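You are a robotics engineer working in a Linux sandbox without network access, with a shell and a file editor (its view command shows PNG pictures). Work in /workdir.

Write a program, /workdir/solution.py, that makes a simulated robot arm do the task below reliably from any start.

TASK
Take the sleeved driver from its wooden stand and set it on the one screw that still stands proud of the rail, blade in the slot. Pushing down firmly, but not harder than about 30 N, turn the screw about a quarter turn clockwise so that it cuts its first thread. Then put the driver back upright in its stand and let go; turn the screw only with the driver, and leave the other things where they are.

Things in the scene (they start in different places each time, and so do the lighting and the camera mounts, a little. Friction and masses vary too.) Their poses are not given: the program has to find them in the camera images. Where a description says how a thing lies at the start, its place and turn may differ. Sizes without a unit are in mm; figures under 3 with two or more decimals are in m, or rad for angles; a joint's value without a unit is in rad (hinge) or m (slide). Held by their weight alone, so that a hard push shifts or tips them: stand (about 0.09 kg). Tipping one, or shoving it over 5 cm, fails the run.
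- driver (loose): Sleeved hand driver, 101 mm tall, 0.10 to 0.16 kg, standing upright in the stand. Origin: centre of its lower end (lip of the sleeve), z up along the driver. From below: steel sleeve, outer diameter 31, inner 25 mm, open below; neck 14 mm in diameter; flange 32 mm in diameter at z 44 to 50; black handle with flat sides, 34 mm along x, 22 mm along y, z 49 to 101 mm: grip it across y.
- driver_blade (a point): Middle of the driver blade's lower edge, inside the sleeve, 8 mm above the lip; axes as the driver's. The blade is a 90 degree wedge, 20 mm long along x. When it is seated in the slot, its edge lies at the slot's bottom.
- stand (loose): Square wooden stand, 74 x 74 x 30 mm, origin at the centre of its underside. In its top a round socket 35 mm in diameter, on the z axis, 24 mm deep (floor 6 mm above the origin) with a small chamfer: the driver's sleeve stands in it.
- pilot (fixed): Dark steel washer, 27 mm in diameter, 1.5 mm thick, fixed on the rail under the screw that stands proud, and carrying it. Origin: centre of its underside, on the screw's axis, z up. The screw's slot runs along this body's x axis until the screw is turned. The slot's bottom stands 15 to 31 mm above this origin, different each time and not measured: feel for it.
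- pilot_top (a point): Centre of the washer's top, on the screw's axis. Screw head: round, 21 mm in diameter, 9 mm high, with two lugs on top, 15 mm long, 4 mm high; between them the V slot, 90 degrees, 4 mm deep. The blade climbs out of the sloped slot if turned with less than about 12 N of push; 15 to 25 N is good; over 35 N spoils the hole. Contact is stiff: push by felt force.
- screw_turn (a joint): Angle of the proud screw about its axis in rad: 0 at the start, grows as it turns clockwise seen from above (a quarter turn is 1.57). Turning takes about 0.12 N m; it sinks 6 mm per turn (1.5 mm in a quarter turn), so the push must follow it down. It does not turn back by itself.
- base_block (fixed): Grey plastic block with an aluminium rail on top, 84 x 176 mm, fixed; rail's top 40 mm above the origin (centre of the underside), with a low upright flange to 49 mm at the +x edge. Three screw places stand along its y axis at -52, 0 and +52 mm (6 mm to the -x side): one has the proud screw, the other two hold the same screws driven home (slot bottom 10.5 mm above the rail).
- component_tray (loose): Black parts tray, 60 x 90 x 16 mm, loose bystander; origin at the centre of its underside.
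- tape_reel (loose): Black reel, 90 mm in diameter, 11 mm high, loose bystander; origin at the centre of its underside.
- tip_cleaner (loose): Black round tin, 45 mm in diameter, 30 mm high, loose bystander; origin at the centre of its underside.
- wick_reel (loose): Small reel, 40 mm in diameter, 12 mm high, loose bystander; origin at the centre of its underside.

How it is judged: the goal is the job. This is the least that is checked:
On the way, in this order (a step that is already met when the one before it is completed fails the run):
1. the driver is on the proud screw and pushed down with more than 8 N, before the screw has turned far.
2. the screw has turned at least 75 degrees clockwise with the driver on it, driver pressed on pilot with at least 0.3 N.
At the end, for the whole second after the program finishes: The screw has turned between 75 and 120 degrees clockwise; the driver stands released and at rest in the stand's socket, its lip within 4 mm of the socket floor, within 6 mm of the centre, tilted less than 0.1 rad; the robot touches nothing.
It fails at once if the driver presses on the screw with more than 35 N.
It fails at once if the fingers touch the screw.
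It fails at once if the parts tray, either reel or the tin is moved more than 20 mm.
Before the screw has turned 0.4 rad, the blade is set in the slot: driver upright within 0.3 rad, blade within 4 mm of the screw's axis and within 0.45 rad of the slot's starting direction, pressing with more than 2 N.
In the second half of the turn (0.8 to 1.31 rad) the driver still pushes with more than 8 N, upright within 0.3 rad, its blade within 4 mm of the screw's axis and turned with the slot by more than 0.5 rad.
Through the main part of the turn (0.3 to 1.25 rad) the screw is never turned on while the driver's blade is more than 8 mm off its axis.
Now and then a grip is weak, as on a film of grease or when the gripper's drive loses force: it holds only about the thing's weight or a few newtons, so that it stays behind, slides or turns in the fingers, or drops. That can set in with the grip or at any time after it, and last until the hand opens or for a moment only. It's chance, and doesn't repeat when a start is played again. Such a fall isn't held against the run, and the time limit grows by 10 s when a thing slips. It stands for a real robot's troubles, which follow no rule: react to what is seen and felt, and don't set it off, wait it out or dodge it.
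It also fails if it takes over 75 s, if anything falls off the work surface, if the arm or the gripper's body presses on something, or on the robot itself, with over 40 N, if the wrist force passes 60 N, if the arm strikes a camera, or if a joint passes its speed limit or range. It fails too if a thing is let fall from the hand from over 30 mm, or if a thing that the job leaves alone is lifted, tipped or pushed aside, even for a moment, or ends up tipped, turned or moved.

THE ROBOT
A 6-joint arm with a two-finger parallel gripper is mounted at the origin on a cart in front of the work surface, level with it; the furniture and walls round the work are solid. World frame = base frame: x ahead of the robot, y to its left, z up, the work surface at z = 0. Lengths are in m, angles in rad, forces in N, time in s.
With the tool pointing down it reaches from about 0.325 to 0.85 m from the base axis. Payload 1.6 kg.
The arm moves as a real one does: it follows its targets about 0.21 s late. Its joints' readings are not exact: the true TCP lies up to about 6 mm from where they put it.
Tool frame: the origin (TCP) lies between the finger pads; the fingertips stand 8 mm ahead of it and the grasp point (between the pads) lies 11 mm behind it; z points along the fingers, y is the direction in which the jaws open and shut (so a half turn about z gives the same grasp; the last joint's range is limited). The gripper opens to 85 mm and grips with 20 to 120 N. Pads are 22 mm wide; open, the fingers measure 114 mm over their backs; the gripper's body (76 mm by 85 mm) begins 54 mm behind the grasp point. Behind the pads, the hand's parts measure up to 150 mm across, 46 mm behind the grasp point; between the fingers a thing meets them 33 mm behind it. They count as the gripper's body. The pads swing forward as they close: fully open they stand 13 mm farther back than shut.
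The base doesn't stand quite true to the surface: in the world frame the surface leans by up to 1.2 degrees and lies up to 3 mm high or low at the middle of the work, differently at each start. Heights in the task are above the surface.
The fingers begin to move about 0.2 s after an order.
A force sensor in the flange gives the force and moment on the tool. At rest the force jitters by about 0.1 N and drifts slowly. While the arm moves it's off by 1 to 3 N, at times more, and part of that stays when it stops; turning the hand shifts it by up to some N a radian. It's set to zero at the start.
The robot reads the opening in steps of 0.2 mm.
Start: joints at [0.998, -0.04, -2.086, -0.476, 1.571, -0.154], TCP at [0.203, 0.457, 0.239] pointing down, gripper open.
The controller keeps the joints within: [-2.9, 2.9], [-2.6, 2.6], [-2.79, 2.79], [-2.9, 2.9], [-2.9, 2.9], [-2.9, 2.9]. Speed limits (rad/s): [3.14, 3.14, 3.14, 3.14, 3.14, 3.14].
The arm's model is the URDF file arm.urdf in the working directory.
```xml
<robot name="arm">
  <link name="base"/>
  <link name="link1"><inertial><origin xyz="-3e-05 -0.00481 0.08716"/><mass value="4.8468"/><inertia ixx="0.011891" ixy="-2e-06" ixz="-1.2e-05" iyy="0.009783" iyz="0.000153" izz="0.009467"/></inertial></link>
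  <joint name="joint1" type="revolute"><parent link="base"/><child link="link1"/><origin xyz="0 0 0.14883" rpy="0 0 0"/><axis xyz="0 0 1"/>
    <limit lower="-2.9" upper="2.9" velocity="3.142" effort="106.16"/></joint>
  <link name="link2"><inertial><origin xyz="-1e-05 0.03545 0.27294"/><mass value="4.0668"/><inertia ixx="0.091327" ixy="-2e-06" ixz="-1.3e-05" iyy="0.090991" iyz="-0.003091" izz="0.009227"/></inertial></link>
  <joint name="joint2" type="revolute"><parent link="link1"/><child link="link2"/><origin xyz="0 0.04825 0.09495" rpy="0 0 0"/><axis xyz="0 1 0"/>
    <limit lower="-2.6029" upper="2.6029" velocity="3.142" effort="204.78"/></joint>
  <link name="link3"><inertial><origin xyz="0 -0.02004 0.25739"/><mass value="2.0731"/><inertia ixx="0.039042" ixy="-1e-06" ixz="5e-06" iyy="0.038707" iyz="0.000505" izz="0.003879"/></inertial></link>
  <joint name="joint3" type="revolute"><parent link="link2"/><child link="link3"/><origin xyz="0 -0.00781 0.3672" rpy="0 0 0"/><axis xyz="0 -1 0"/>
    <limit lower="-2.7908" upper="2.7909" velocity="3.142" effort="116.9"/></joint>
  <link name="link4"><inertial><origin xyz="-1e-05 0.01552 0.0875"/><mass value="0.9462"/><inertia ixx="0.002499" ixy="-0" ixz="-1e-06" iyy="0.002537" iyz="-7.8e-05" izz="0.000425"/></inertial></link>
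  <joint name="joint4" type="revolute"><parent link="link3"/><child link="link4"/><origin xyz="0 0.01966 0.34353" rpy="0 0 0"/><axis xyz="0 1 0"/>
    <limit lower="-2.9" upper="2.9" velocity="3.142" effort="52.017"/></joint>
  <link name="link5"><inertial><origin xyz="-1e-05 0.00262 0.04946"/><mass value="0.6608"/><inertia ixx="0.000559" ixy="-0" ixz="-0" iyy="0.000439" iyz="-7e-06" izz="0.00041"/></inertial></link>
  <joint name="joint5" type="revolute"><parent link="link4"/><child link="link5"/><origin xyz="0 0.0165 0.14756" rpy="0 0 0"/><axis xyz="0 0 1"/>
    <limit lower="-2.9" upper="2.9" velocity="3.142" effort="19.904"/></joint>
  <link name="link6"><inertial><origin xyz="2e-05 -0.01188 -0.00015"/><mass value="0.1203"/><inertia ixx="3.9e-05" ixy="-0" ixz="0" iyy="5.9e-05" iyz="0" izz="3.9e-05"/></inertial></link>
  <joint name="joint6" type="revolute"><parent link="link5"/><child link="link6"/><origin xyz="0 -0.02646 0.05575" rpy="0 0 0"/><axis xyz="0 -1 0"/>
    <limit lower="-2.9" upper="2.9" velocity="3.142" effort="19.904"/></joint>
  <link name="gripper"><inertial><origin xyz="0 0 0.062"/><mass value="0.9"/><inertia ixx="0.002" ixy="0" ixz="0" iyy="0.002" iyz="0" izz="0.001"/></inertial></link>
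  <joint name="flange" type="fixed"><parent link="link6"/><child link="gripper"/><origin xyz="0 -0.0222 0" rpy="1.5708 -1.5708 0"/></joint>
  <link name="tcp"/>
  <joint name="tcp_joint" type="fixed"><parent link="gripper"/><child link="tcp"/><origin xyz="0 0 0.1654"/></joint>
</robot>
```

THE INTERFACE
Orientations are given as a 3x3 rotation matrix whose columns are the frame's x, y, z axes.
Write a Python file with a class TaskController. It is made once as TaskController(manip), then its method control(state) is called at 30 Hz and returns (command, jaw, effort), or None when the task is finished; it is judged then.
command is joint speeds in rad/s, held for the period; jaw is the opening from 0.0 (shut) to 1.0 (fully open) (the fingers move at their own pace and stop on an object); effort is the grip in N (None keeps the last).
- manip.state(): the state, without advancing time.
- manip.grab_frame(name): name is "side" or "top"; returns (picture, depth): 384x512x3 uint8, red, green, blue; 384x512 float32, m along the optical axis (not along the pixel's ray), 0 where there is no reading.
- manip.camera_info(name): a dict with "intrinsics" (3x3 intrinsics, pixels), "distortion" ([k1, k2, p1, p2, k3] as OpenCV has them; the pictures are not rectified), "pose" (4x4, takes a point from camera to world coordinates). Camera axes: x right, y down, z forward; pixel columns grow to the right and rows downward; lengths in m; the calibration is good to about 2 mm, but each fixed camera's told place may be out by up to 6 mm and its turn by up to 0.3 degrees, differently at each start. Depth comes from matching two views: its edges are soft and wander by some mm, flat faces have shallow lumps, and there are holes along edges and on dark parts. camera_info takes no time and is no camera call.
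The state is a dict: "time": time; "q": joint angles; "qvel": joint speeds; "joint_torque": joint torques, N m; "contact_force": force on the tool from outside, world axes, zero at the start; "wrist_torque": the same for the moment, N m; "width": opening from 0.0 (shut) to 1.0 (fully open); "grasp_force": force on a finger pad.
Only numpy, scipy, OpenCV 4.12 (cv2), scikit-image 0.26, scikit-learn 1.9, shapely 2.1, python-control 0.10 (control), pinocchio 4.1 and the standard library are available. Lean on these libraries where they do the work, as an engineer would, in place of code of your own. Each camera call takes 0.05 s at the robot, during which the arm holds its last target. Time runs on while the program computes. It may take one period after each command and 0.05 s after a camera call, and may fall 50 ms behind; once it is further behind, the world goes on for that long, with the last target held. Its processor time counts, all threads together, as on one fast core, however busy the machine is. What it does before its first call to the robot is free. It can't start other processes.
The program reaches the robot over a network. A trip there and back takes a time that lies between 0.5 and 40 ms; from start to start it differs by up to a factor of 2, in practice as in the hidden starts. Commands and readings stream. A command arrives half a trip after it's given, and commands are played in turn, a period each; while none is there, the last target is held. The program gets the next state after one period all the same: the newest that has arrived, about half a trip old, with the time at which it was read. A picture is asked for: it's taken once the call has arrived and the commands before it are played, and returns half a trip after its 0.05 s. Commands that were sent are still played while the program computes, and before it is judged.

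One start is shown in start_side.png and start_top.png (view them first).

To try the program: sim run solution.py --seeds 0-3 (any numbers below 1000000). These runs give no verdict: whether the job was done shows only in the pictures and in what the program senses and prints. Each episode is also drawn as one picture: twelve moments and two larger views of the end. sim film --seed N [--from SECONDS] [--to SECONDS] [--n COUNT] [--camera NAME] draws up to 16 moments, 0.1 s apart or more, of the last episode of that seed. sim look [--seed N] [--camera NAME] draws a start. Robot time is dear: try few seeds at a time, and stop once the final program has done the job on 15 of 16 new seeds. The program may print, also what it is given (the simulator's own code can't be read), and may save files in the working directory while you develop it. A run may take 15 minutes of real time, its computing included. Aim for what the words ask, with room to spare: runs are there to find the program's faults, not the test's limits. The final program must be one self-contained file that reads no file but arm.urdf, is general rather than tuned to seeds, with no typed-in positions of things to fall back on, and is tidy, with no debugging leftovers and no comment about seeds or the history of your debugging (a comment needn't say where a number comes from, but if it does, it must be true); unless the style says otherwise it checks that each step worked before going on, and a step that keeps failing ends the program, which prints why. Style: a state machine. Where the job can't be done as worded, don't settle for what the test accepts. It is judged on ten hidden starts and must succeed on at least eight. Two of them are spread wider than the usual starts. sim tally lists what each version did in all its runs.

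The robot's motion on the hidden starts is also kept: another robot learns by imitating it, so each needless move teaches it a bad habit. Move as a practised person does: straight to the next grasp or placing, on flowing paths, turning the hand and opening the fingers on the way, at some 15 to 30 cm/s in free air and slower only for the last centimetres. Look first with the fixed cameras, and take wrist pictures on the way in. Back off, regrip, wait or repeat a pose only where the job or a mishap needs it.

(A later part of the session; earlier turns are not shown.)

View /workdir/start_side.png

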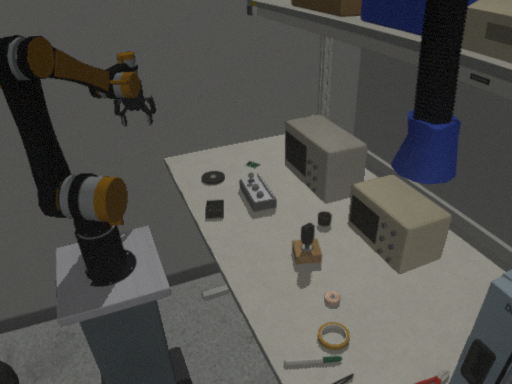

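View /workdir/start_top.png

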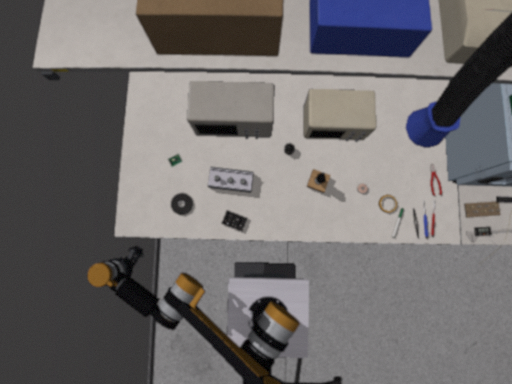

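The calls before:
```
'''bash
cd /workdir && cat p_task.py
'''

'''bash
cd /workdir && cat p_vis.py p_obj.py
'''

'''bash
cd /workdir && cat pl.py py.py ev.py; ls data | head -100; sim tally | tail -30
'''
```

```text

# ---------------------------------------------------------------- the task

GRIP_FORCE = 90.0
JAW_OPEN, JAW_AJAR = 58 / 85, 32 / 85
TCP_ON_DRIVER = 65 * MM       # height of the TCP above the lip
LIP_SEATED = -8 * MM          # height of the lip over the screw head's top, blade in the slot
PITCH = 6 * MM / (2 * np.pi)  # per rad
SEAT_PUSH, TURN_PUSH = 8.0, 19.0
TURN_RATE = 0.7
TURN_ANGLE = np.radians(93)
LEAD = -0.12                  # rad from the block's x axis at which the blade comes down
PICK_PITCH = np.radians(30)   # lean of the hand that picks up a fallen driver
MOST_VISITS = 6


def dead_band(vector, width):
    return vector * max(0.0, 1 - width / (np.linalg.norm(vector) + 1e-9))


def upward(distance):
    return np.array([0.0, 0.0, distance, 0.0])


class TaskController:
    """A state machine. Each state is a generator that yields once a period and returns the next state.

    look > reach > grip > carry > aim > seat > find_slot > turn > bring_back > insert > release > leave > finish
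    After a mishap: set_back, feel_about, reset_blade, regrip, realign, recover, survey, pick_up
    """

    def __init__(self, manip):
        self.manip = manip
        self.arm = Arm()
        self.top, self.side = View(manip, "top"), View(manip, "side")
        self.touch = None
        self.jaw = 1.0
        self.holding = self.on_screw = False
        self.shifted = False  # the driver no longer sits in the hand as it did when it left the stand
        self.weak_for = 0
        self.turned = 0.0
        self.visits = Counter()
        self.enter(self.look)

    def enter(self, state):
        self.name = state.__name__
        self.visits[self.name] += 1
        if self.visits[self.name] > MOST_VISITS:
            raise Failure("this step keeps failing")
        self.running = state()

    def control(self, state):
        self.sense(state)
        try:
            if self.holding and self.opening < 15 * MM:
                self.holding = False
                self.enter(self.recover)
            while True:
                try:
                    next(self.running)
                    return self.arm.step(), self.jaw, GRIP_FORCE
                except StopIteration as end:
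                    if end.value is None:
                        return None
                    self.enter(end.value)
        except Failure as why:
            print(f"Stopped in state '{self.name}': {why}")
            return None

    # ---- what is felt

    def sense(self, state):
        self.state = state
        self.opening = state["width"] * 85 * MM
        if self.touch:
            self.pose = self.arm.measure(state["q"])
            self.touch.update(state, self.pose[3])
        self.weak_for = self.weak_for + 1 if self.holding and not self.grip_is_firm() else 0
        self.shifted |= self.weak_for > 0

    def lip(self):
        return self.pose[:3] - (0, 0, self.tcp_height)

    def depth(self):
        """Height of the lip over the proud screw's head."""
        return self.lip()[2] - self.head + PITCH * self.turned

    def grip_is_firm(self):
        return self.state["grasp_force"] > 0.4 * GRIP_FORCE and 19 * MM < self.opening < 23.5 * MM

    def slips_on_screw(self, turning=0.0):
        """The pads have lost their force, or the hand has sunk further than the driver can."""
        return self.weak_for > 0 or self.depth() + PITCH * turning < LIP_SEATED - 5 * MM

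    def screw_is_turned(self):
        return self.turned > TURN_ANGLE - 0.15

    # ---- building blocks of the states

    def wait(self, seconds):
        for _ in range(round(seconds / DT)):
            yield

    def finish_moves(self, then=0.0):
        while self.arm.strokes:
            if self.pose[2] > 0.135 and not self.arm.pitch():
                self.touch.learn()
            yield
        yield from self.wait(then)

    def fly(self, pose, height):
        """Start one flowing move: to a height, across, and down to the pose."""
        here = self.arm.goal()
        rise, fall = upward(height - here[2]), upward(pose[2] - height)
        across = pose - here - rise - fall
        span, start = travel_time(across), 0.0
        if rise[2] > 0:
            start = 0.6 * travel_time(rise)
            self.arm.stroke(rise, travel_time(rise))
        else:
            self.arm.stroke(rise, 0.9 * span)
        self.arm.stroke(across, span, start)
        share = -(here[:2] @ across[:2]) / (across[:2] @ across[:2] + 1e-9)
        nearest = here[:2] + share * across[:2]
        if 0.15 < share < 0.85 and np.linalg.norm(nearest) < NEAREST:
            bow = np.r_[nearest * (NEAREST / np.linalg.norm(nearest) - 1), 0, 0]
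            self.arm.stroke(bow, share * span, start)
            self.arm.stroke(-bow, (1 - share) * span, start + share * span)
        self.arm.stroke(fall, travel_time(fall) + 0.1, start + max(span - 0.4, 0.0))

    def comply(self, push, speed):
        """One period of force control: sink at a speed until touching, hold the push, give way sideways."""
        lack = push - self.touch.push
        side = dead_band(self.touch.side, 0.3) * (self.arm.pitch() == 0)
        give = np.clip(0.55 * MM * side, -0.01, 0.01)
        velocity = np.r_[give, -speed]
        if self.touch.push > 1.5:
            # A push also bends the arm outward, and an outward force bends it upward.
            outward = self.pose[:2] / np.linalg.norm(self.pose[:2])
            velocity[:2] -= 0.25 * MM * lack * outward
            velocity[2] = np.clip((0.25 * side @ outward - 0.45 * lack) * MM, -speed, 0.02)
        self.arm.target[:3] += velocity * DT
        return give

    def lower_to_rest(self):
        """Sink until the driver stands, or until something stops it higher up."""
        blocked = 0
        while blocked < 0.8 / DT and self.lip()[2] > self.rest_lip - 0.01:
            deep = self.lip()[2] < self.rest_lip + 0.007
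            self.comply(4.5, 0.008 if deep else 0.017)
            yield
            blocked += self.touch.push > 2.5
            if deep and self.touch.push > 3:
                break

    def ease_off(self):
        """Take the load off the arm without moving the hand, and note where the driver rests."""
        self.rest = self.pose - self.sag
        self.arm.stroke(self.rest - self.arm.goal(), 0.4)
        self.rest_lip = self.head + LIP_SEATED - PITCH * self.turned
        self.rest[2] = self.rest_lip + TCP_ON_DRIVER - self.sag[2]
        yield from self.wait(0.3)

    def grasp_pose(self, xy, lip_height, handle_yaw):
        """Of the two ways to take the handle, the one that costs the wrist the least turning."""
        between = (self.arm.target[3] + self.blade_yaw) / 2 - 0.3
        pose = np.r_[xy, lip_height + TCP_ON_DRIVER, between + wrap_half(handle_yaw - between)]
        wrist = self.arm.joints_at(pose)[5]
        if abs(wrist) > WRIST_LIMIT - 0.1:
            pose[3] += np.pi * np.sign(wrist)
        return pose

    # ---- the states

    def look(self):
        for view in (self.top, self.side):
            view.grab(3)
            view.level()
        self.top_at_start, self.background = copy(self.top), self.side.image
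        stand_top, stand_side, self.stand_yaw, handle_yaw = locate_driver(self.top, self.side)
        screw_top, screw_side, self.head, block_yaw = locate_screw(self.top, self.side, stand_side - stand_top)
        self.stand_seen = stand_side
        self.screw_seen = screw_as_aimed_at(self.side, screw_side, screw_top + stand_side - stand_top)
        surface = (self.top.surface + self.side.surface) / 2
        surface[:3, :3] = frame_on(surface[:3, 2])
        self.arm.begin(self.state["q"], surface)
        self.touch = Touch(surface)
        self.sense(self.state)
        self.screw = (screw_top + screw_side) / 2
        self.blade_yaw = wrap_half(block_yaw) + LEAD
        if self.arm.joints_at(np.r_[self.screw, 0.15, self.blade_yaw])[5] > 0.95:
            self.blade_yaw += np.pi
        self.home = self.grasp_pose((stand_top + stand_side) / 2, SOCKET_FLOOR, handle_yaw)
        self.rest, self.rest_lip = self.home, SOCKET_FLOOR
        self.half_shift = (stand_side - stand_top) / 2  # from the top view to the arm, and from there to the side view
        yield
        return self.reach

    def reach(self):
        self.jaw = JAW_OPEN
        self.fly(self.rest, self.rest[2] + 0.07)
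        yield from self.finish_moves()
        return self.grip

    def grip(self):
        self.jaw = 0.0
        firm = 0
        for _ in range(round(1.2 / DT)):
            yield
            firm = firm + 1 if self.grip_is_firm() else 0
            if firm == 3:
                break
        else:
            if self.opening < 15 * MM:
                return self.recover
            if self.opening > 30 * MM and not self.on_screw:
                self.rest[:] = self.grasp_pose(self.rest[:2], self.rest_lip, self.rest[3] + np.pi / 2)
            return self.regrip
        self.holding, self.shifted = True, self.rest is not self.home
        self.tcp_height = self.pose[2] - self.rest_lip
        if self.screw_is_turned():
            return self.bring_back
        return self.seat if self.on_screw else self.carry

    def carry(self):
        hover = self.head + 0.03 + self.tcp_height
        self.fly(np.r_[self.screw, hover, self.blade_yaw], hover + 0.008)
        for _ in self.finish_moves(0.3):
            moved = self.arm.target - self.rest
            if self.weak_for > (0 if moved[2] < 0.04 else 6) and np.linalg.norm(moved[:2]) < 0.05:
                return self.set_back
            yield
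        return self.aim

    def aim(self):
        self.touch.tare()
        self.side.grab(2)
        self.stand_empty = copy(self.side)
        self.pose = self.arm.measure(self.manip.state()["q"])
        self.sag = self.pose - self.arm.target
        expected = self.lip() + np.r_[self.screw_seen - self.screw, 0]
        seen = locate_held(self.side, self.background, expected, self.pose[3], self.head + 0.005)
        if seen is None:
            self.shifted = True
            return self.bring_back
        self.note("held", (seen - expected) / MM)
        if abs(seen[2] - expected[2]) > 5 * MM:
            self.tcp_height, self.shifted = self.pose[2] - seen[2], True
        self.arm.stroke(np.r_[self.screw_seen - seen[:2], self.head + 0.008 - seen[2], 0], 0.6)
        yield from self.wait(0.45)
        return self.seat

    def seat(self):
        """Slip the sleeve over the screw's head."""
        calm = 0
        for _ in range(round(6 / DT)):
            self.comply(SEAT_PUSH, 0.009)
            yield
            landed = self.depth() < -4 * MM and self.touch.push > 3 or self.depth() < LIP_SEATED - MM
            if landed and self.slips_on_screw():
                self.on_screw = True
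                return self.regrip
            calm = calm + 1 if self.touch.push > 0.75 * SEAT_PUSH and np.linalg.norm(self.touch.side) < 3 else 0
            if calm == 3:
                break
        self.note("seat depth", self.depth() / MM, "twist", self.touch.twist * 100)
        if self.depth() > -2 * MM and self.visits["feel_about"] < 3:
            return self.feel_about
        self.on_screw = True
        return self.find_slot

    def find_slot(self):
        """Turn back under a light push until the blade bears on the slot's flank.

        A firm push on top of the lugs can work the screw round unfelt, so none is used before this.
        """
        rate = 0.0
        found = self.touch.twist < -0.022
        while not found:
            if self.slips_on_screw():
                return self.regrip
            if self.arm.q[5] < -WRIST_LIMIT:
                return self.reset_blade
            rate = min(rate + 2 * DT, 0.5 if self.touch.push > 5 else 0.15)
            self.comply(SEAT_PUSH, 0.006)
            self.arm.target[3] += rate * DT
            yield
            found = self.touch.twist < -0.035 and self.depth() < -4.5 * MM
        self.note("found", self.depth() / MM, "yaw", self.pose[3] - self.blade_yaw)
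        return self.turn

    def turn(self):
        """Push firmly and turn clockwise; the quarter turn counts from the blade's bite."""
        bite = self.bite = Bite()
        rate = off_axis = 0.0
        start, heights, stopping = self.pose[3], [], 0
        for _ in range(round(12 / DT)):
            bite.update(self.pose[3], self.touch.twist)
            heights = heights + [self.pose[2]] if bite.turned > 0.1 else []
            left = TURN_ANGLE - self.turned - bite.turned - (self.pose[3] - self.arm.target[3]) * bite.engaged
            stopping += left < 0.01
            out_of_slot = not bite.engaged and (bite.turned > 0.3 or start - self.pose[3] > 0.8)
            slipping = self.slips_on_screw(bite.turned) or bite.turned > 0.2 and self.touch.push < 8
            if stopping > 5 or out_of_slot or slipping or self.arm.q[5] > WRIST_LIMIT:
                break
            allowed = min(TURN_RATE * np.clip((self.touch.push - 11) / 5, 0, 1), 2 * np.sqrt(max(left, 0)))
            rate = 0.0 if stopping else rate + np.clip(allowed - rate, -3 * DT, 1.5 * DT)
            give = self.comply(TURN_PUSH, 0.006)
            # The driver may sit off the hand's axis; the sideways giving way tells by how much.
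            tool_y = rot_z(self.arm.target[3])[:2, 1]
            off_axis += 0.7 * DT * (give @ tool_y) * rate / TURN_RATE ** 2
            self.arm.target += np.r_[off_axis * tool_y, -PITCH * bite.engaged, -1.0] * rate * DT
            yield
        sank = heights[0] - heights[-1] if heights else 0.0
        self.note("turned", np.degrees(bite.turned), bite.engaged, "slot-block", self.pose[3] + bite.turned - self.blade_yaw + LEAD, "offset", off_axis / MM, "sank", sank / MM)
        if sank > 0.3 * PITCH * bite.turned - 0.1 * MM:
            self.turned += bite.turned
        if slipping:
            return self.regrip
        return self.bring_back if self.screw_is_turned() else self.reset_blade

    def bring_back(self):
        if self.on_screw:
            yield from self.ease_off()
        clear = STAND_TOP + 0.008 + self.tcp_height
        self.fly(np.r_[self.home[:2], clear, self.home[3]], self.head + 0.052 + self.tcp_height)
        raised = False
        for _ in self.finish_moves(0.1):
            if self.weak_for and not raised:
                raised = True
                self.arm.stroke(upward(0.03), 0.6)
            yield
        self.on_screw = False
        self.rest, self.rest_lip = self.home, SOCKET_FLOOR
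        return self.realign if self.shifted else self.insert

    def insert(self):
        self.touch.tare()
        yield from self.lower_to_rest()
        self.note("inserted", self.lip()[2] / MM)
        if self.lip()[2] < SOCKET_FLOOR + 0.012:
            return self.release
        self.arm.stroke(upward(0.034), 0.7)
        yield from self.finish_moves(0.1)
        return self.realign

    def release(self):
        self.holding = False
        self.jaw = JAW_OPEN
        self.arm.stroke(upward(0.002), 0.3)
        for _ in self.wait(1.5):
            yield
            if self.opening > 0.045:
                return self.leave if self.screw_is_turned() or self.arm.pitch() else self.regrip
        raise Failure("the fingers do not open")

    def leave(self):
        self.arm.stroke(upward(self.home[2] + 0.075 - self.arm.goal()[2]), 0.8)
        if self.arm.pitch() and not self.screw_is_turned():
            self.arm.pitch_to(0.0, 1.4, 0.5)
        yield from self.finish_moves(0.2)
        self.side.grab(2)
        if not stands_at(self.side, self.stand_seen, SOCKET_FLOOR):
            return self.survey
        if not self.screw_is_turned():
            self.home[:] = self.grasp_pose(self.home[:2], SOCKET_FLOOR, self.home[3])
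            return self.reach
        return self.finish

    def finish(self):
        print(f"Done: screw turned by about {np.degrees(self.turned):.0f} degrees, driver back in its stand.")
        yield

    # ---- the states after a mishap

    def set_back(self):
        """The grip gave way while lifting: stop, and set the driver back where it stood."""
        self.arm.halt()
        yield from self.finish_moves(0.4)
        self.touch.tare()
        change = self.rest - self.arm.goal()
        change[2] = min(change[2] + 0.04, 0.0)
        self.arm.stroke(change, travel_time(change))
        yield from self.finish_moves()
        yield from self.lower_to_rest()
        return self.release

    def regrip(self):
        """The driver stands by itself: open the fingers and take it afresh."""
        if self.holding:
            yield from self.ease_off()
        self.holding = False
        self.jaw = JAW_AJAR if self.on_screw and self.visits["regrip"] == 1 else JAW_OPEN
        yield from self.wait(0.4)
        change = self.rest - self.arm.goal()
        self.arm.stroke(change, travel_time(change))
        yield from self.finish_moves()
        return self.grip

    def feel_about(self):
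        """The lip has caught on the screw's head: slide it toward the contact until it drops."""
        direction, start = self.touch.toward_contact(), self.depth()
        self.note("feel", direction)
        for _ in self.wait(0.8):
            self.comply(5.0, 0.005)
            self.arm.target[:2] += 0.005 * DT * direction
            yield
            if self.depth() < start - MM or self.touch.side @ direction < -3:
                break
        return self.seat

    def reset_blade(self):
        """The blade is out of the slot or the wrist is out of travel: lift the driver and set it anew."""
        yield from self.ease_off()
        wrist = self.arm.q[5]
        back = -np.pi if wrist < -2.5 else np.pi if wrist + TURN_ANGLE - self.turned > WRIST_LIMIT else 0.3
        change = np.array([0, 0, 0, back])
        self.arm.stroke(upward(0.038), 0.9)
        self.arm.stroke(change, travel_time(change), 0.5)
        yield from self.finish_moves(0.3)
        self.on_screw = False
        return self.aim

    def realign(self):
        """The driver has shifted in the fingers or missed the socket: look at it, and steer it over the socket."""
        yield from self.wait(0.2)
        self.side.grab(2)
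        socket = locate_empty_stand(self.stand_empty, self.stand_seen, self.stand_yaw)
        expected = np.r_[socket, self.lip()[2]]
        seen = locate_held(self.side, self.stand_empty.image, expected, self.pose[3], STAND_TOP + 0.006)
        self.note("realign", (seen - expected) / MM if seen is not None else "none", "stand moved", (socket - self.stand_seen) / MM)
        if seen is not None and seen[2] > STAND_TOP + 0.002:
            self.tcp_height = self.pose[2] - seen[2]
            self.home[:2] = self.arm.target[:2] + socket - seen[:2]
            change = np.r_[socket - seen[:2], min(STAND_TOP + 0.008 - seen[2], 0.0), 0.0]
            self.arm.stroke(change, travel_time(change) + 0.2)
            yield from self.finish_moves(0.2)
        return self.insert

    def recover(self):
        """The driver is out of the hand: see whether it stayed where it last stood."""
        self.arm.halt()
        self.jaw = JAW_OPEN
        self.arm.stroke(upward(max(self.rest[2] + 0.07 - self.arm.goal()[2], 0.0)), 0.6)
        yield from self.finish_moves(0.2)
        self.side.grab(2)
        if self.arm.pitch() or not stands_at(self.side, self.rest[:2] + self.half_shift, self.rest_lip):
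            return self.survey
        return self.leave if self.rest is self.home and self.screw_is_turned() else self.reach

    def survey(self):
        """Swing the hand out of the top camera's way and look for the driver."""
        self.on_screw = False
        here = self.arm.goal()
        bearing = np.arctan2(here[1], here[0]) + 0.65
        aside = np.array([0.47 * np.cos(bearing), 0.47 * np.sin(bearing), 0.22, here[3] + 0.65])
        self.arm.stroke(aside - here, travel_time(aside - here))
        self.arm.pitch_to(0.0, 1.4)
        yield from self.finish_moves(0.2)
        self.top.grab(3)
        self.side.grab(2)
        self.stand_empty = copy(self.side)
        handle = find_handle(self.top)
        if handle is None:
            return self.pick_up
        xy, yaw, top = handle[0] + self.half_shift, handle[1], handle[2]
        self.note("standing", xy / MM, top / MM)
        if np.linalg.norm(xy - self.home[:2]) < 0.015 and top < 0.12:
            self.home[:] = self.grasp_pose(xy, SOCKET_FLOOR, yaw)
            self.rest, self.rest_lip = self.home, SOCKET_FLOOR
            return self.finish if self.screw_is_turned() else self.reach
        self.rest_lip = max(top - 0.1, 0.0)
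        self.rest = self.grasp_pose(xy, self.rest_lip, yaw)
        return self.reach

    def pick_up(self):
        """Take the lying driver with a leaning hand, swing it upright and bring it over the stand."""
        middle, direction = locate_lying(self.top, self.top_at_start)
        self.note("lying", middle / MM, direction)
        for self.tcp_height in (0.074, 0.066):
            spot = middle + rot_z(direction)[:2, 0] * (self.tcp_height - 0.05)
            if room_for_hand(self.top, spot, direction):
                break
        else:
            raise Failure("the fallen driver lies too close to something else to be picked up")
        bearing = np.arctan2(spot[1], spot[0])
        yaw = bearing + wrap_half(direction - bearing)
        sense = np.sign(np.cos(yaw - direction))
        self.jaw = 52 / 85
        self.fly(np.r_[spot + self.half_shift, 0.018, yaw], 0.12)
        self.arm.pitch_to(sense * PICK_PITCH, 1.2)
        yield from self.finish_moves(0.1)
        self.jaw = 0.0
        yield from self.wait(0.8)
        if self.opening < 15 * MM or self.state["grasp_force"] < 0.4 * GRIP_FORCE:
            return self.recover
        self.holding = True
        yaw = np.arctan2(self.home[1], self.home[0]) - sense * np.pi / 2
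        self.home[3] = yaw + np.pi / 2 * (self.opening > 28 * MM)
        self.rest, self.rest_lip = self.home, SOCKET_FLOOR
        self.fly(np.r_[self.home[:2], STAND_TOP + 0.025 + self.tcp_height, yaw], 0.19)
        self.arm.pitch_to(sense * (PICK_PITCH - np.pi / 2), 1.8, 0.5)
        yield from self.finish_moves(0.1)
        return self.realign
```

```text

# ---------------------------------------------------------------- vision

BLUR = {"side": 0.42, "top": 0.58}  # softness of edges, pixels


class View:
    """A fixed camera. Its points are given in the frame of the work surface as it sees it."""

    def __init__(self, manip, name):
        self.manip, self.name = manip, name
        info = manip.camera_info(name)
        self.K, self.distortion = info["intrinsics"], info["distortion"]
        self.pose = np.array(info["pose"])
        self.surface = np.eye(4)
        grid = np.stack(np.meshgrid(np.arange(512.0), np.arange(384.0)), -1)
        flat = cv2.undistortPoints(grid.reshape(-1, 1, 2), self.K, self.distortion)
        self.rays = np.dstack([flat.reshape(384, 512, 2), np.ones((384, 512))])

    def grab(self, count):
        """Take pictures and keep their mean colours and points (NaN without a reading)."""
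        frames = [self.manip.grab_frame(self.name) for _ in range(count)]
        self.image = np.mean([f[0] for f in frames], 0, dtype=np.float32)
        depths = np.array([f[1] for f in frames])
        seen = (depths > 0).sum(0)
        self.depth = np.where(seen > 0, depths.sum(0) / np.maximum(seen, 1), np.nan)
        self.update_points()

    def update_points(self):
        self.points = (self.rays * self.depth[..., None]) @ self.pose[:3, :3].T + self.pose[:3, 3]

    def level(self):
        """Fit the work surface within the arm's reach and move into its frame."""
        p = self.points[::2, ::2].reshape(-1, 3)
        p = p[within_reach(p) & (np.abs(p[:, 2]) < 0.03)]
        if len(p) < 500:
            raise Failure(f"the {self.name} camera does not see the work surface")
        basis, keep = np.c_[p[:, :2], np.ones(len(p))], slice(None)
        for band in (0.012, 0.008, 0.005, 0.004, 0.004):
            plane = np.linalg.lstsq(basis[keep], p[keep, 2], rcond=None)[0]
            keep = np.abs(basis @ plane - p[:, 2]) < band
        self.surface[:3, :3] = frame_on(np.array([-plane[0], -plane[1], 1.0]))
        self.surface[2, 3] = plane[2]
        self.pose = np.linalg.inv(self.surface) @ self.pose
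        self.update_points()

    def project(self, points):
        p = (points - self.pose[:3, 3]) @ self.pose[:3, :3]
        return cv2.projectPoints(p, np.zeros(3), np.zeros(3), self.K, self.distortion)[0][:, 0]


def within_reach(p):
    return (p[..., 0] > 0.25) & (np.hypot(p[..., 0], p[..., 1]) < 0.85) & (np.abs(p[..., 1]) < 0.55)


def rectangle(half_x, half_y, z, x=0.0):
    """Corners of a level rectangle; sizes in mm, result in m."""
    return np.array([[x + i * half_x, j * half_y, z] for i, j in ((1, -1), (1, 1), (-1, 1), (-1, -1))]) * MM


def circle(radius, z):
    """Points round a level circle; sizes in mm, result in m."""
    a = np.arange(16) * np.pi / 8
    return np.c_[1.013 * radius * np.cos(a), 1.013 * radius * np.sin(a), np.full(16, z)] * MM


def cylinder(radius, low, high):
    return np.vstack([circle(radius, low), circle(radius, high)])


def box_layers(half_x, half_y, low, high, eye, x=0.0):
    """A box as layers to paint: one for each side that faces the eye, then the top."""
    bottom, top = rectangle(half_x, half_y, low, x), rectangle(half_x, half_y, high, x)
    layers = [top]
    for i in range(4):
        pair = [i, (i + 1) % 4]
        middle = top[pair].mean(0)
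        if (middle - top.mean(0)) @ (eye - middle) > 0:
            layers.insert(0, np.vstack([bottom[pair], layers[0]]))
    return layers


def octagon(half_x, half_y, cut, z):
    """A level rectangle with its corners cut off."""
    return np.vstack([rectangle(half_x, half_y - cut, z), rectangle(half_x - cut, half_y, z)])


def placed(parts, x, y, yaw, z=0.0):
    return [part @ rot_z(yaw).T + (x, y, z) for part in parts]


class Sketch:
    """Compares a picture with convex parts painted back to front, each in its best-fitting colour."""

    def __init__(self, view, parts, margin=3, background=None):
        """What lies behind the parts is continued inward from round them, or, given an
        earlier picture of the background, only the change in its lighting is."""
        self.view = view
        mask = np.zeros((384, 512), np.uint8)
        for part in parts:
            cv2.fillConvexPoly(mask, cv2.convexHull(np.round(view.project(part)).astype(np.int32)), 1)
        mask = cv2.dilate(mask, cv2.getStructuringElement(cv2.MORPH_ELLIPSE, (2 * margin + 1,) * 2))
        rows, columns = np.nonzero(mask)
        if len(rows) < 50:
            raise Failure(f"the work lies outside the {view.name} camera's picture")
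        top, left = max(rows.min() - 1, 0), max(columns.min() - 1, 0)
        window = np.s_[top:rows.max() + 2, left:columns.max() + 2]
        nearest = ndimage.distance_transform_edt(mask[window], return_distances=False, return_indices=True)
        outside = nearest[0, rows - top, columns - left] + top, nearest[1, rows - top, columns - left] + left
        behind = view.image[outside]
        if background is not None:
            lighting = (behind.sum(1) + 30) / (background[outside].sum(1) + 30)
            behind = background[rows, columns] * np.clip(lighting, 0.3, 1.4)[:, None]
        scale = np.percentile(view.image[rows, columns], 90)
        self.pixels = np.c_[columns, rows].astype(np.float32)
        self.colours, self.background = view.image[rows, columns] / scale, behind / scale
        self.weights = np.ones((len(rows), 1))

    def coverage(self, outline):
        hull = cv2.convexHull(outline.astype(np.float32))[:, 0]
        edge = np.roll(hull, -1, 0) - hull
        inward = np.c_[-edge[:, 1], edge[:, 0]] / (np.hypot(*edge.T)[:, None] + 1e-9)
        inside = (inward @ self.pixels.T - (inward * hull).sum(1)[:, None]).min(0)
        return special.expit(inside / BLUR[self.view.name])

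    def difference(self, parts):
        outlines = np.split(self.view.project(np.vstack(parts)), np.cumsum([len(p) for p in parts])[:-1])
        free, shares = np.ones(len(self.pixels)), []
        for outline in outlines[::-1]:
            left = np.minimum(free, 1 - self.coverage(outline))
            shares.append(free - left)
            free = left
        target = self.colours - free[:, None] * self.background
        shares = np.array(shares).T
        weighted = (shares * self.weights ** 2).T
        paint = np.linalg.solve(weighted @ shares + 0.05 * np.eye(shares.shape[1]), weighted @ target + 0.02)
        return target - shares @ paint

    def cost(self, parts):
        return np.log1p((self.difference(parts) ** 2).mean(1) / 0.12 ** 2).sum()

    def fit(self, model, start, steps, rounds=8):
        """Gauss-Newton on the model's parameters, discounting shadows and clutter; gives them and the misfit."""
        params, steps = np.array(start, float), np.array(steps)
        for count in range(rounds):
            error = self.difference(model(params))
            spread = max(0.3 * 0.6 ** count, 0.08)
            self.weights = 1 / np.sqrt(1 + (error ** 2).mean(1, keepdims=True) / spread ** 2)
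            error = (self.difference(model(params)) * self.weights).ravel()
            slopes = np.array([(self.difference(model(params + d)) * self.weights).ravel() - error
                               for d in np.diag(steps)]).T
            change = -np.linalg.solve(slopes.T @ slopes + 1e-5 * np.eye(len(steps)), slopes.T @ error)
            params += np.clip(change, -10, 10) * steps
            if count > 2 and np.abs(change).max() < 0.2:
                break
        return params, np.sqrt(np.mean(error ** 2))


def blobs(view, low, high, where=True):
    """Connected groups of points between two heights, within the arm's reach."""
    p = view.points
    labels, _ = ndimage.label(within_reach(p) & (p[..., 2] > low) & (p[..., 2] < high) & where)
    groups = [p[box][labels[box] == i + 1] for i, box in enumerate(ndimage.find_objects(labels))]
    return [g for g in groups if len(g) >= 15]


def spread(points):
    """Centre, width, length and lengthwise direction of an evenly filled patch of points."""
    variances, axes = np.linalg.eigh(np.cov(points[:, :2].T))
    return points[:, :2].mean(0), *np.sqrt(12 * variances), np.arctan2(axes[1, 1], axes[0, 1])


def points_near(view, xy, radius, low, high, where=True):
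    p = view.points
    near = np.hypot(p[..., 0] - xy[0], p[..., 1] - xy[1]) < radius
    return p[near & (p[..., 2] > low) & (p[..., 2] < high) & where]


# The things as the cameras see them, in layers from the bottom up.
SLEEVE_TOP = 25
DRIVER_UPPER = [circle(15.5, SLEEVE_TOP), cylinder(7, SLEEVE_TOP, 44), cylinder(15.5, 44, 50),
                np.vstack([octagon(15, 11, 2, 50), octagon(17, 11, 2, 62), octagon(17, 11, 2, 94),
                           octagon(15, 10, 2, 100)]),
                octagon(15, 10, 2, 100)]
SOCKET_FLOOR = 6 * MM
STAND_TOP = 30 * MM
RAIL = 40 * MM
SCREW_PLACES = np.array([[-6, -52, 0], [-6, 0, 0], [-6, 52, 0]]) * MM
HOME_HEAD = 50.5 * MM
HEAD_BIAS = 1.3 * MM   # the cameras put the head this much lower than it is felt to be
RANGE_BIAS = 2.3 * MM  # and this much nearer to the side camera
STAND_STEPS = [0.3 * MM, 0.3 * MM, 0.01, 0.03]
BLOCK_STEPS = [0.3 * MM, 0.3 * MM, 0.004, 0.3 * MM]


def eye_in(view, x, y, yaw):
    return (view.pose[:3, 3] - (x, y, 0)) @ rot_z(yaw)


def stand_layers(view, xy, yaw):
    return box_layers(37, 37, 0, 30, eye_in(view, *xy, yaw)) + [circle(17.5, 30)]


def stand_model(view, xy, yaw):
    """The stand with the driver in it, as a function of (x, y, stand's yaw, handle's yaw)."""
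    stand = stand_layers(view, xy, yaw)
    driver = [cylinder(15.5, 24, SLEEVE_TOP)] + DRIVER_UPPER
    return lambda p: placed(stand, *p[:3]) + placed(driver, p[0], p[1], p[3], SOCKET_FLOOR)


def block_model(view, xy, yaw, proud):
    """The block and its screws, as a function of (x, y, yaw, height of the proud head's top)."""
    eye = eye_in(view, *xy, yaw)
    body = box_layers(41.5, 87.5, 0, 34, eye) + [
        rectangle(35.5, 85, 40), np.vstack([rectangle(3, 85, z, 30.5) for z in (40, 49)]), rectangle(3, 85, 49, 30.5)]
    washer, shank = cylinder(13, 40, 41.5), cylinder(5, 41.5, 60)
    head = [cylinder(10.5, -9, 0), np.vstack([circle(10.5, 0), circle(8.5, 2)])]

    def model(p):
        parts = list(body)
        for i in np.argsort(-np.linalg.norm(SCREW_PLACES - eye, axis=1)):
            top = p[3] if i == proud else HOME_HEAD
            below = [washer, np.minimum(shank, (1, 1, top - 9 * MM))] if i == proud else [washer]
            parts += [part + SCREW_PLACES[i] for part in below + [h + (0, 0, top) for h in head]]
        return placed(parts, *p[:3])

    return model


def find_handle(view):
    """Centre, rough yaw and top height of the handle of the driver standing upright; None if there is none."""
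    for points in blobs(view, 0.08, 0.175):
        top = np.percentile(points[:, 2], 75)
        centre, width, length, yaw = spread(points[points[:, 2] > top - 0.015])
        around = len(points_near(view, centre, 0.04, top - 0.015, 0.3))
        if width > 0.014 and length < 0.05 and around < 1.3 * len(points):
            return centre, yaw, top
    return None


def find_block(view):
    """Rough centre and yaw of the block; its screws stand on the -x side of the middle."""
    for points in blobs(view, 0.035, 0.085):
        centre, width, length, direction = spread(points)
        if abs(width - 0.076) < 0.018 and abs(length - 0.17) < 0.025 and abs(np.median(points[:, 2]) - RAIL) < 0.008:
            options = [[*centre, direction + turn, HOME_HEAD] for turn in (-np.pi / 2, np.pi / 2)]
            models = [block_model(view, centre, p[2], None) for p in options]
            sketch = Sketch(view, models[0](options[0]))
            fits = [sketch.fit(model, p, BLOCK_STEPS, rounds=3) for model, p in zip(models, options)]
            best = min(fits, key=lambda fit: fit[1])[0]
            return best[:2], best[2]
    raise Failure("the block is not to be seen")


def locate_driver(top, side):
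    """The stand's centre in the top and in the side view, its yaw, and the handle's yaw."""
    handle = find_handle(top)
    if handle is None:
        raise Failure("the driver is not to be seen")
    xy, handle_yaw, _ = handle
    base = points_near(top, xy, 0.053, 0.022, 0.036)
    if len(base) < 80:
        raise Failure("the driver is not in its stand")
    yaw = np.angle(-np.sum(((base[:, :2] - xy) @ (1, 1j)) ** 4)) / 4
    yaws = handle_yaw + np.arange(-9, 9) * np.pi / 18
    fits, costs = [], 80 * np.sin(yaws - handle_yaw) ** 2
    for view in (top, side):
        model = stand_model(view, xy, yaw)
        start = [*xy, yaw, handle_yaw]
        rough, _ = Sketch(view, model(start), margin=6).fit(model, start, STAND_STEPS, rounds=5)
        sketch = Sketch(view, model(rough))
        costs = costs + np.array([sketch.cost(model([*rough[:3], a])) for a in yaws])
        fits.append((sketch, model, rough))
    best = yaws[np.argmin(costs)]
    in_top, in_side = (sketch.fit(model, [*rough[:3], best], STAND_STEPS)[0] for sketch, model, rough in fits)
    return in_top[:2], in_side[:2], in_side[2], np.median([best, in_top[3], in_side[3]])


def head_heights(view, pose):
    """Height of each of the three screws, by depth."""
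    patches = [points_near(view, pose[:2] + (rot_z(pose[2]) @ p)[:2], 0.014, 0.03, 0.09) for p in SCREW_PLACES]
    return np.array([np.percentile(patch[:, 2], 85) if len(patch) else RAIL for patch in patches])


def locate_screw(top, side, shift):
    """The proud screw's axis in the top and in the side view, its head's height, and the block's yaw."""
    xy, yaw = find_block(top)
    tops = head_heights(top, [*xy, yaw])
    model = block_model(side, xy, yaw, np.argmax(tops))
    start = [*(xy + shift), yaw, tops.max()]
    rough, _ = Sketch(side, model(start), margin=4).fit(model, start, BLOCK_STEPS, rounds=3)
    proud = np.argmax(tops + head_heights(side, rough))
    model = block_model(side, xy, yaw, proud)
    sketch = Sketch(side, model([*rough[:3], tops[proud] + 4 * MM]))
    height = min(tops[proud] + np.arange(-2, 7, 2) * MM, key=lambda h: sketch.cost(model([*rough[:3], h])))
    in_side, _ = sketch.fit(model, [*rough[:3], height], BLOCK_STEPS)
    height = np.clip(in_side[3], tops[proud] - 4 * MM, tops[proud] + 6 * MM)
    model = block_model(top, xy, yaw, proud)
    in_top, _ = Sketch(top, model([*xy, yaw, height])).fit(lambda p: model([*p, height]), [*xy, yaw], BLOCK_STEPS[:3])
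    axes = [p[:2] + (rot_z(p[2]) @ SCREW_PLACES[proud])[:2] for p in (in_top, in_side)]
    return axes[0], axes[1], (height + tops[proud]) / 2 + HEAD_BIAS, in_top[2]


def screw_as_aimed_at(side, in_side, by_top):
    """The screw's axis in the side view. Along that camera's line of sight the top camera judges better."""
    ahead = (in_side - side.pose[:2, 3]) / np.linalg.norm(in_side - side.pose[:2, 3])
    return in_side + ahead * (0.6 * (by_top - in_side) @ ahead + RANGE_BIAS)


def locate_empty_stand(view, xy, yaw):
    layers = stand_layers(view, xy, yaw)
    params = [*xy, yaw]
    for margin in (5, 3):
        sketch = Sketch(view, placed(layers, *params), margin)
        params, _ = sketch.fit(lambda p: placed(layers, *p), params, STAND_STEPS[:3])
    return params[:2]


def locate_held(view, background, lip, yaw, floor):
    """Centre of the held driver's lip, given where it is thought to be; None if it is not near there.

    The outline fixes the line of sight. Along that line the depth reading and the expected
    height count equally, unless they disagree so much that the driver must have slid.
    """
    eye = view.pose[:3, 3]
    ahead = np.r_[(lip - eye)[:2], 0.0] / np.linalg.norm((lip - eye)[:2])
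    across = np.cross((0, 0, 1), ahead)
    front = points_near(view, lip, 0.034, floor, lip[2] + 0.035) - lip
    front = front[front @ ahead < 3 * MM]
    if len(front) < 30:
        return None
    bottom = np.percentile(front[:, 2], 5)
    sleeve = front[front[:, 2] < bottom + 0.02]
    guess = np.array([np.median(sleeve @ across), bottom + (np.median(sleeve @ ahead) + 0.013) / 2])
    parts = [cylinder(15.5, 0, SLEEVE_TOP)] + DRIVER_UPPER[:3] + [
        np.vstack([octagon(15, 11, 2, 50), octagon(17, 16, 3, 62), octagon(17, 16, 3, 130)])]

    def point(p):
        return lip + p[0] * across + (0, 0, p[1])

    def model(p):
        x, y, z = point(p)
        return placed(parts, x, y, yaw, z)

    wide = Sketch(view, [cylinder(15.5, -8, 50) + point(guess)], 3, background)
    best = min((guess + (a, z) for a in (-3 * MM, 0, 3 * MM) for z in np.arange(-12, 13, 3) * MM),
               key=lambda p: wide.cost(model(p)))
    close = Sketch(view, [cylinder(15.5, 0, 44) + point(best)], 3, background)
    seen = point(close.fit(model, best, [0.3 * MM] * 2)[0])
    face = seen + np.array([15.5 * (np.sin(a) * across - np.cos(a) * ahead) + (0, 0, z)
                            for a in np.linspace(-0.4, 0.4, 5) for z in range(6, 23, 3)]) * MM
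    columns, rows = np.round(view.project(face)).astype(int).T
    ratios = view.depth[rows, columns] / ((face - eye) @ view.pose[:3, 2])
    ratios = ratios[np.abs(ratios - 1) < 0.025]
    if len(ratios) < 8:
        return None
    by_depth = eye + (seen - eye) * np.median(ratios)
    if abs(by_depth[2] - lip[2]) > 5 * MM:
        return by_depth
    return (by_depth + eye + (seen - eye) * (lip[2] - eye[2]) / (seen[2] - eye[2])) / 2


def stands_at(view, xy, lip_height):
    """Whether the driver's handle rises over this place."""
    return len(points_near(view, xy, 0.027, lip_height + 0.05, lip_height + 0.085)) > 25


def locate_lying(view, before):
    """Middle of the driver lying on the surface, and the direction from its lip to its handle."""
    risen = view.points[..., 2] - np.nan_to_num(before.points[..., 2]) > 0.011
    for points in sorted(blobs(view, 0.012, 0.05, risen), key=len, reverse=True):
        middle = points_near(view, points[:, :2].mean(0), 0.085, 0.012, 0.05, risen)
        if len(points) > 40 and len(middle) > 110:
            centre, width, length, direction = spread(middle)
            if width < 0.05 and 0.075 < length < 0.14:
                break
    else:
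        raise Failure("the fallen driver is not to be seen lying free on the surface")
    laid = [(part - (0, 0, 0.05))[:, [2, 0, 1]] + (0, 0, 0.016)
            for part in [cylinder(15.5, 0, SLEEVE_TOP)] + DRIVER_UPPER[1:4]]

    def model(p):
        return placed(laid, *p)

    options = [[*centre, direction], [*centre, direction + np.pi]]
    sketch = Sketch(view, model(options[0]) + model(options[1]), 3, before.image)
    fits = [sketch.fit(model, p, STAND_STEPS[:3])[0] for p in options]
    best = min(fits, key=lambda p: sketch.cost(model(p)))
    return best[:2], best[2]


def room_for_hand(view, spot, direction):
    """Whether nothing stands in the way of open fingers that lean in this direction over the spot."""
    along, across, height = ((points_near(view, spot, 0.09, 0.008, 0.15) - np.r_[spot, 0]) @ rot_z(direction)).T
    at_fingers = (np.abs(along - 0.005) < 0.018) & (np.abs(np.abs(across) - 0.036) < 0.008)
    return np.sum(at_fingers | (height > 0.055) & (along > -0.02)) <= 10
```

```text
from plot import *
import matplotlib; matplotlib.use('Agg'); import matplotlib.pyplot as P
tags=sys.argv[1].split(','); seeds=sys.argv[2:]
f,ax=P.subplots(7,len(seeds),figsize=(20,15),squeeze=False,sharex='col')
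for i,n in enumerate(seeds):
    d=pickle.load(open(f'data/run{n}.pkl','rb')); L=d['log']; tag=arr(L,'tag'); k=np.where(np.isin(tag,tags)|(tags==['all']))[0]; L=L[k[0]:k[-1]+12]
    p=arr(L,'p'); tg=arr(L,'tg'); t=arr(L,'time'); m=d['meta']
    ax[0,i].plot(t,arr(L,'push'),t,arr(L,'side')); ax[0,i].set_title(n); ax[1,i].plot(t,arr(L,'twist'))
    ax[2,i].plot(t,(np.c_[tg[:,2],p[:,2]]-arr(L,'rl')[:,None]-(m['head'] if 'seat' in tags or 'turn' in tags else 0))*1e3)
    if 'seat' in tags or 'turn' in tags: ax[2,i].set_ylim(-20,10)
    ax[3,i].plot(t,(p[:,:2]-p[0,:2])*1e3); ax[4,i].plot(t,p[:,3]-m['blade_yaw']); ax[5,i].plot(t,arr(L,'width')*85); ax[6,i].plot(t,arr(L,'grasp_force'))
    for j in range(1,len(L)):
        if L[j]['tag']!=L[j-1]['tag']:
            for a in ax[:,i]: a.axvline(t[j],c='k',lw=.5)
            ax[1,i].text(t[j],0,L[j]['tag'],rotation=90)
for a in ax.ravel(): a.grid()
for a,n in zip(ax[:,0],'push/side twist z xy yaw width grip'.split()): a.set_ylabel(n)
P.tight_layout(); P.savefig('pics/l.png')
from plot import *
import matplotlib; matplotlib.use('Agg'); import matplotlib.pyplot as P
seeds=sys.argv[1:]; nc=min(len(seeds),6); nr=-(-len(seeds)//nc)
f,ax=P.subplots(3*nr,nc,figsize=(20,7.5*nr),squeeze=False)
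for i,n in enumerate(seeds):
    d=pickle.load(open(f'data/run{n}.pkl','rb')); L=[l for l in d['log'] if l['tag']=='turn']; m=d['meta']; A=ax[3*(i//nc):,i%nc]
    if not L: continue
    B=[l for l in d['log'] if l['tag'] in('bring_back','carry','reach') and l['p'][2]>.14]; y=arr(B,'p')[:,3]; H=lambda y:np.c_[np.cos(y),np.sin(y),y*0+1]; w=np.linalg.lstsq(H(y),arr(B,'wrist_torque')[:,2],rcond=None)[0]
    p=arr(L,'p'); x=p[0,3]-p[:,3]; true=arr(L,'wrist_torque')[:,2]-H(p[:,3])@w
    A[0].plot(x,arr(L,'twist'),x,true,x,arr(L,'eng')*.02); A[0].set_title('%s: true %.0f deg'%(n,np.degrees((np.diff(x)*(true[1:]>.085)).sum()))); A[1].plot(x,(p[:,2]-arr(L,'rl')-m['head'])*1e3); A[2].plot(x,arr(L,'push'),x,arr(L,'side'))
    for a in A[:3]: a.axvline(x[-1]-L[-1]['turned'],c='k'); a.grid()
P.tight_layout(); P.savefig('pics/y.png')
import pickle,glob,re,sys
from plot import arr
exec(open('p_head.py').read()+open('p_vis.py').read()+open('p_obj.py').read())
np.set_printoptions(precision=1,suppress=True,linewidth=170)
def views(d):
    class M_: camera_info=lambda s,n: d['info'][n]
    V={}
    for n in('top','side'):
        v=V[n]=View(M_(),n); p=[p for p in d['pics'] if p[0]==n][0]; v.image=p[3].astype(np.float32); v.depth=p[4]; v.update_points(); v.level()
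    return V['top'],V['side']
rows=[]
for fn in sorted(glob.glob('data/run*.pkl'),key=lambda f:int(re.findall(r'\d+',f)[0])):
    d=pickle.load(open(fn,'rb')); L=d['log']; tag=arr(L,'tag'); p=arr(L,'p'); m=d['meta']; sd=int(re.findall(r'\d+',fn)[0])
    aims=[q for q in d['pics'] if q[1]=='aim']
    if len(aims)!=1 or 'turn' not in tag or arr(L,'grasp_force')[np.isin(tag,['carry','turn'])].min()<50 or sd in(21,): continue
    k=np.where(tag=='turn')[0]; k=k[(p[k,3]<p[k[-1],3]+1.35)&(p[k,3]>p[k[-1],3]+.05)] if sd not in(1,) else k[(p[k,3]<p[k[0],3]-.3)&(p[k,3]>p[k[0],3]-1.6)]
    y=p[k,3]; c,s=np.cos(y),np.sin(y); o=y*0
    A=np.r_[np.c_[o+1,o,-c],np.c_[o,o+1,-s]]; w=np.linalg.lstsq(A,np.r_[p[k,0],p[k,1]],rcond=None)[0]
    g=np.where(tag=='carry')[0][0]; tcp=p[g,2]-.006
    y0=p[np.where(tag=='turn')[0][-1],3]+1.62 if sd!=1 else p[np.where(tag=='turn')[0][0],3]
    htrue=np.median(p[k,2]+.955e-3*(y0-y))-tcp+.008
    top,side=views(d); a,b,_,hy=locate_driver(top,side); A_,B,h,by=locate_screw(top,side,b-a)
    h=2*(h-HEAD_BIAS)-np.percentile(points_near(top,A_,.014,.03,.09)[:,2],85); t85=np.percentile(points_near(top,A_,.014,.03,.09)[:,2],85); tm=np.median(points_near(top,A_,.007,.03,.09)[:,2]); ring=points_near(top,A_,.03,.03,.09); ring=np.median(ring[np.hypot(*(ring[:,:2]-A_).T)>.02,2])
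    bg=side.image; side.image=aims[0][3].astype(np.float32); side.depth=aims[0][4]; side.update_points()
    pa=p[np.where(tag=='aim')[0][0]]; lip=np.r_[pa[:2]+(B-A_)/2,pa[2]-tcp]; both=locate_held(side,bg,lip,pa[3],h+.008); eye=side.pose[:3,3]; byh=eye+(both-eye)*(lip[2]-eye[2])/(both[2]-eye[2]); J=np.array([locate_held(side,bg,lip+[x,y,z],pa[3],h+.008) for x,y,z in((.008,0,0),(0,.008,0),(-.006,-.008,0),(0,0,.02))]); print('      jitter',((J-both)*1e3).ravel())
    u=(B-side.pose[:2,3]); u/=np.linalg.norm(u); R=np.array([u,[-u[1],u[0]]])
    need=w[:2]-w[2]*np.array([np.cos(pa[3]),np.sin(pa[3])])-pa[:2]
    r=np.r_[sd,R@(need-(B-byh[:2]))*1e3,R@(need-(B-both[:2]))*1e3,R@((B-A_)-(b-a))*1e3,(both[2]-lip[2])*2e3,w[2]*1e3,htrue*1e3,np.array([h,t85,tm,tm-ring+.04])*1e3-htrue*1e3]
    rows.append(r); print(r)
R=np.array(rows); print('seed | errH r,l | errBoth r,l | diff r,l | dz | e | htrue | fit t85 tmed tmed-ring'); print(R.mean(0)); print(R.std(0)); np.save('data/ev.npy',R)
e_4633.pkl
e_856.pkl
e_99989.pkl
ev.npy
run0.pkl
run1.pkl
run11.pkl
run17.pkl
run18.pkl
run19.pkl
run2.pkl
run20.pkl
run21.pkl
run22.pkl
run23.pkl
run24.pkl
run25.pkl
run26.pkl
run27.pkl
run28.pkl
run29.pkl
run3.pkl
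run30.pkl
run31.pkl
run32.pkl
run33.pkl
run34.pkl
run35.pkl
run36.pkl
run4.pkl
run5.pkl
run6.pkl
run7.pkl
run9.pkl
s0.pkl
s1.pkl
s10.pkl
s100.pkl
s101.pkl
s102.pkl
s103.pkl
s104.pkl
s105.pkl
s106.pkl
s107.pkl
s108.pkl
s109.pkl
s11.pkl
s110.pkl
s111.pkl
s112.pkl
s113.pkl
s114.pkl
s115.pkl
s116.pkl
s117.pkl
s118.pkl
s119.pkl
s12.pkl
s120.pkl
s121.pkl
s122.pkl
s123.pkl
s124.pkl
s125.pkl
s126.pkl
s127.pkl
s128.pkl
s129.pkl
s13.pkl
s130.pkl
s131.pkl
s132.pkl
s133.pkl
s134.pkl
s135.pkl
s136.pkl
s137.pkl
s138.pkl
s139.pkl
s14.pkl
s15.pkl
s2.pkl
s3.pkl
s4.pkl
s5.pkl
s6.pkl
s7.pkl
s8.pkl
s9.pkl
version 1, cap.py: 16 runs, on seeds 0-15; peak wrist force 0 N, highest fall 0 mm, largest shift of a thing to be left alone 0 mm
version 2, exp.py: 3 runs, on seeds 0-2; peak wrist force 18 N, highest fall 0 mm, largest shift of a thing to be left alone 0 mm
version 3, exp.py: 8 runs, on seeds 0-7; peak wrist force 23 N, highest fall 0 mm, largest shift of a thing to be left alone 0 mm
version 4, exp.py: 12 runs, on seeds 0,3,6,8-16; peak wrist force 22 N, highest fall 0 mm, largest shift of a thing to be left alone 0 mm
version 5, exp.py: 6 runs, on seeds 0,3,6,9,17-18; peak wrist force 26 N, highest fall 0 mm, largest shift of a thing to be left alone 0 mm
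version 6, exp.py: 1 runs, on seeds 0; peak wrist force 20 N, highest fall 0 mm, largest shift of a thing to be left alone 0 mm
version 7, exp.py: 6 runs, on seeds 0,9,19-22; peak wrist force 29 N, highest fall 20 mm, largest shift of a thing to be left alone 0 mm
version 8, cap.py: 40 runs, on seeds 100-139; peak wrist force 0 N, highest fall 0 mm, largest shift of a thing to be left alone 0 mm
version 9, exp.py: 4 runs, on seeds 21,23-25; peak wrist force 26 N, highest fall 84 mm, largest shift of a thing to be left alone 0 mm
version 10, exp.py: 12 runs, on seeds 22,26-36; peak wrist force 29 N, highest fall 0 mm, largest shift of a thing to be left alone 0 mm
The program as it stands hasn't run.
```

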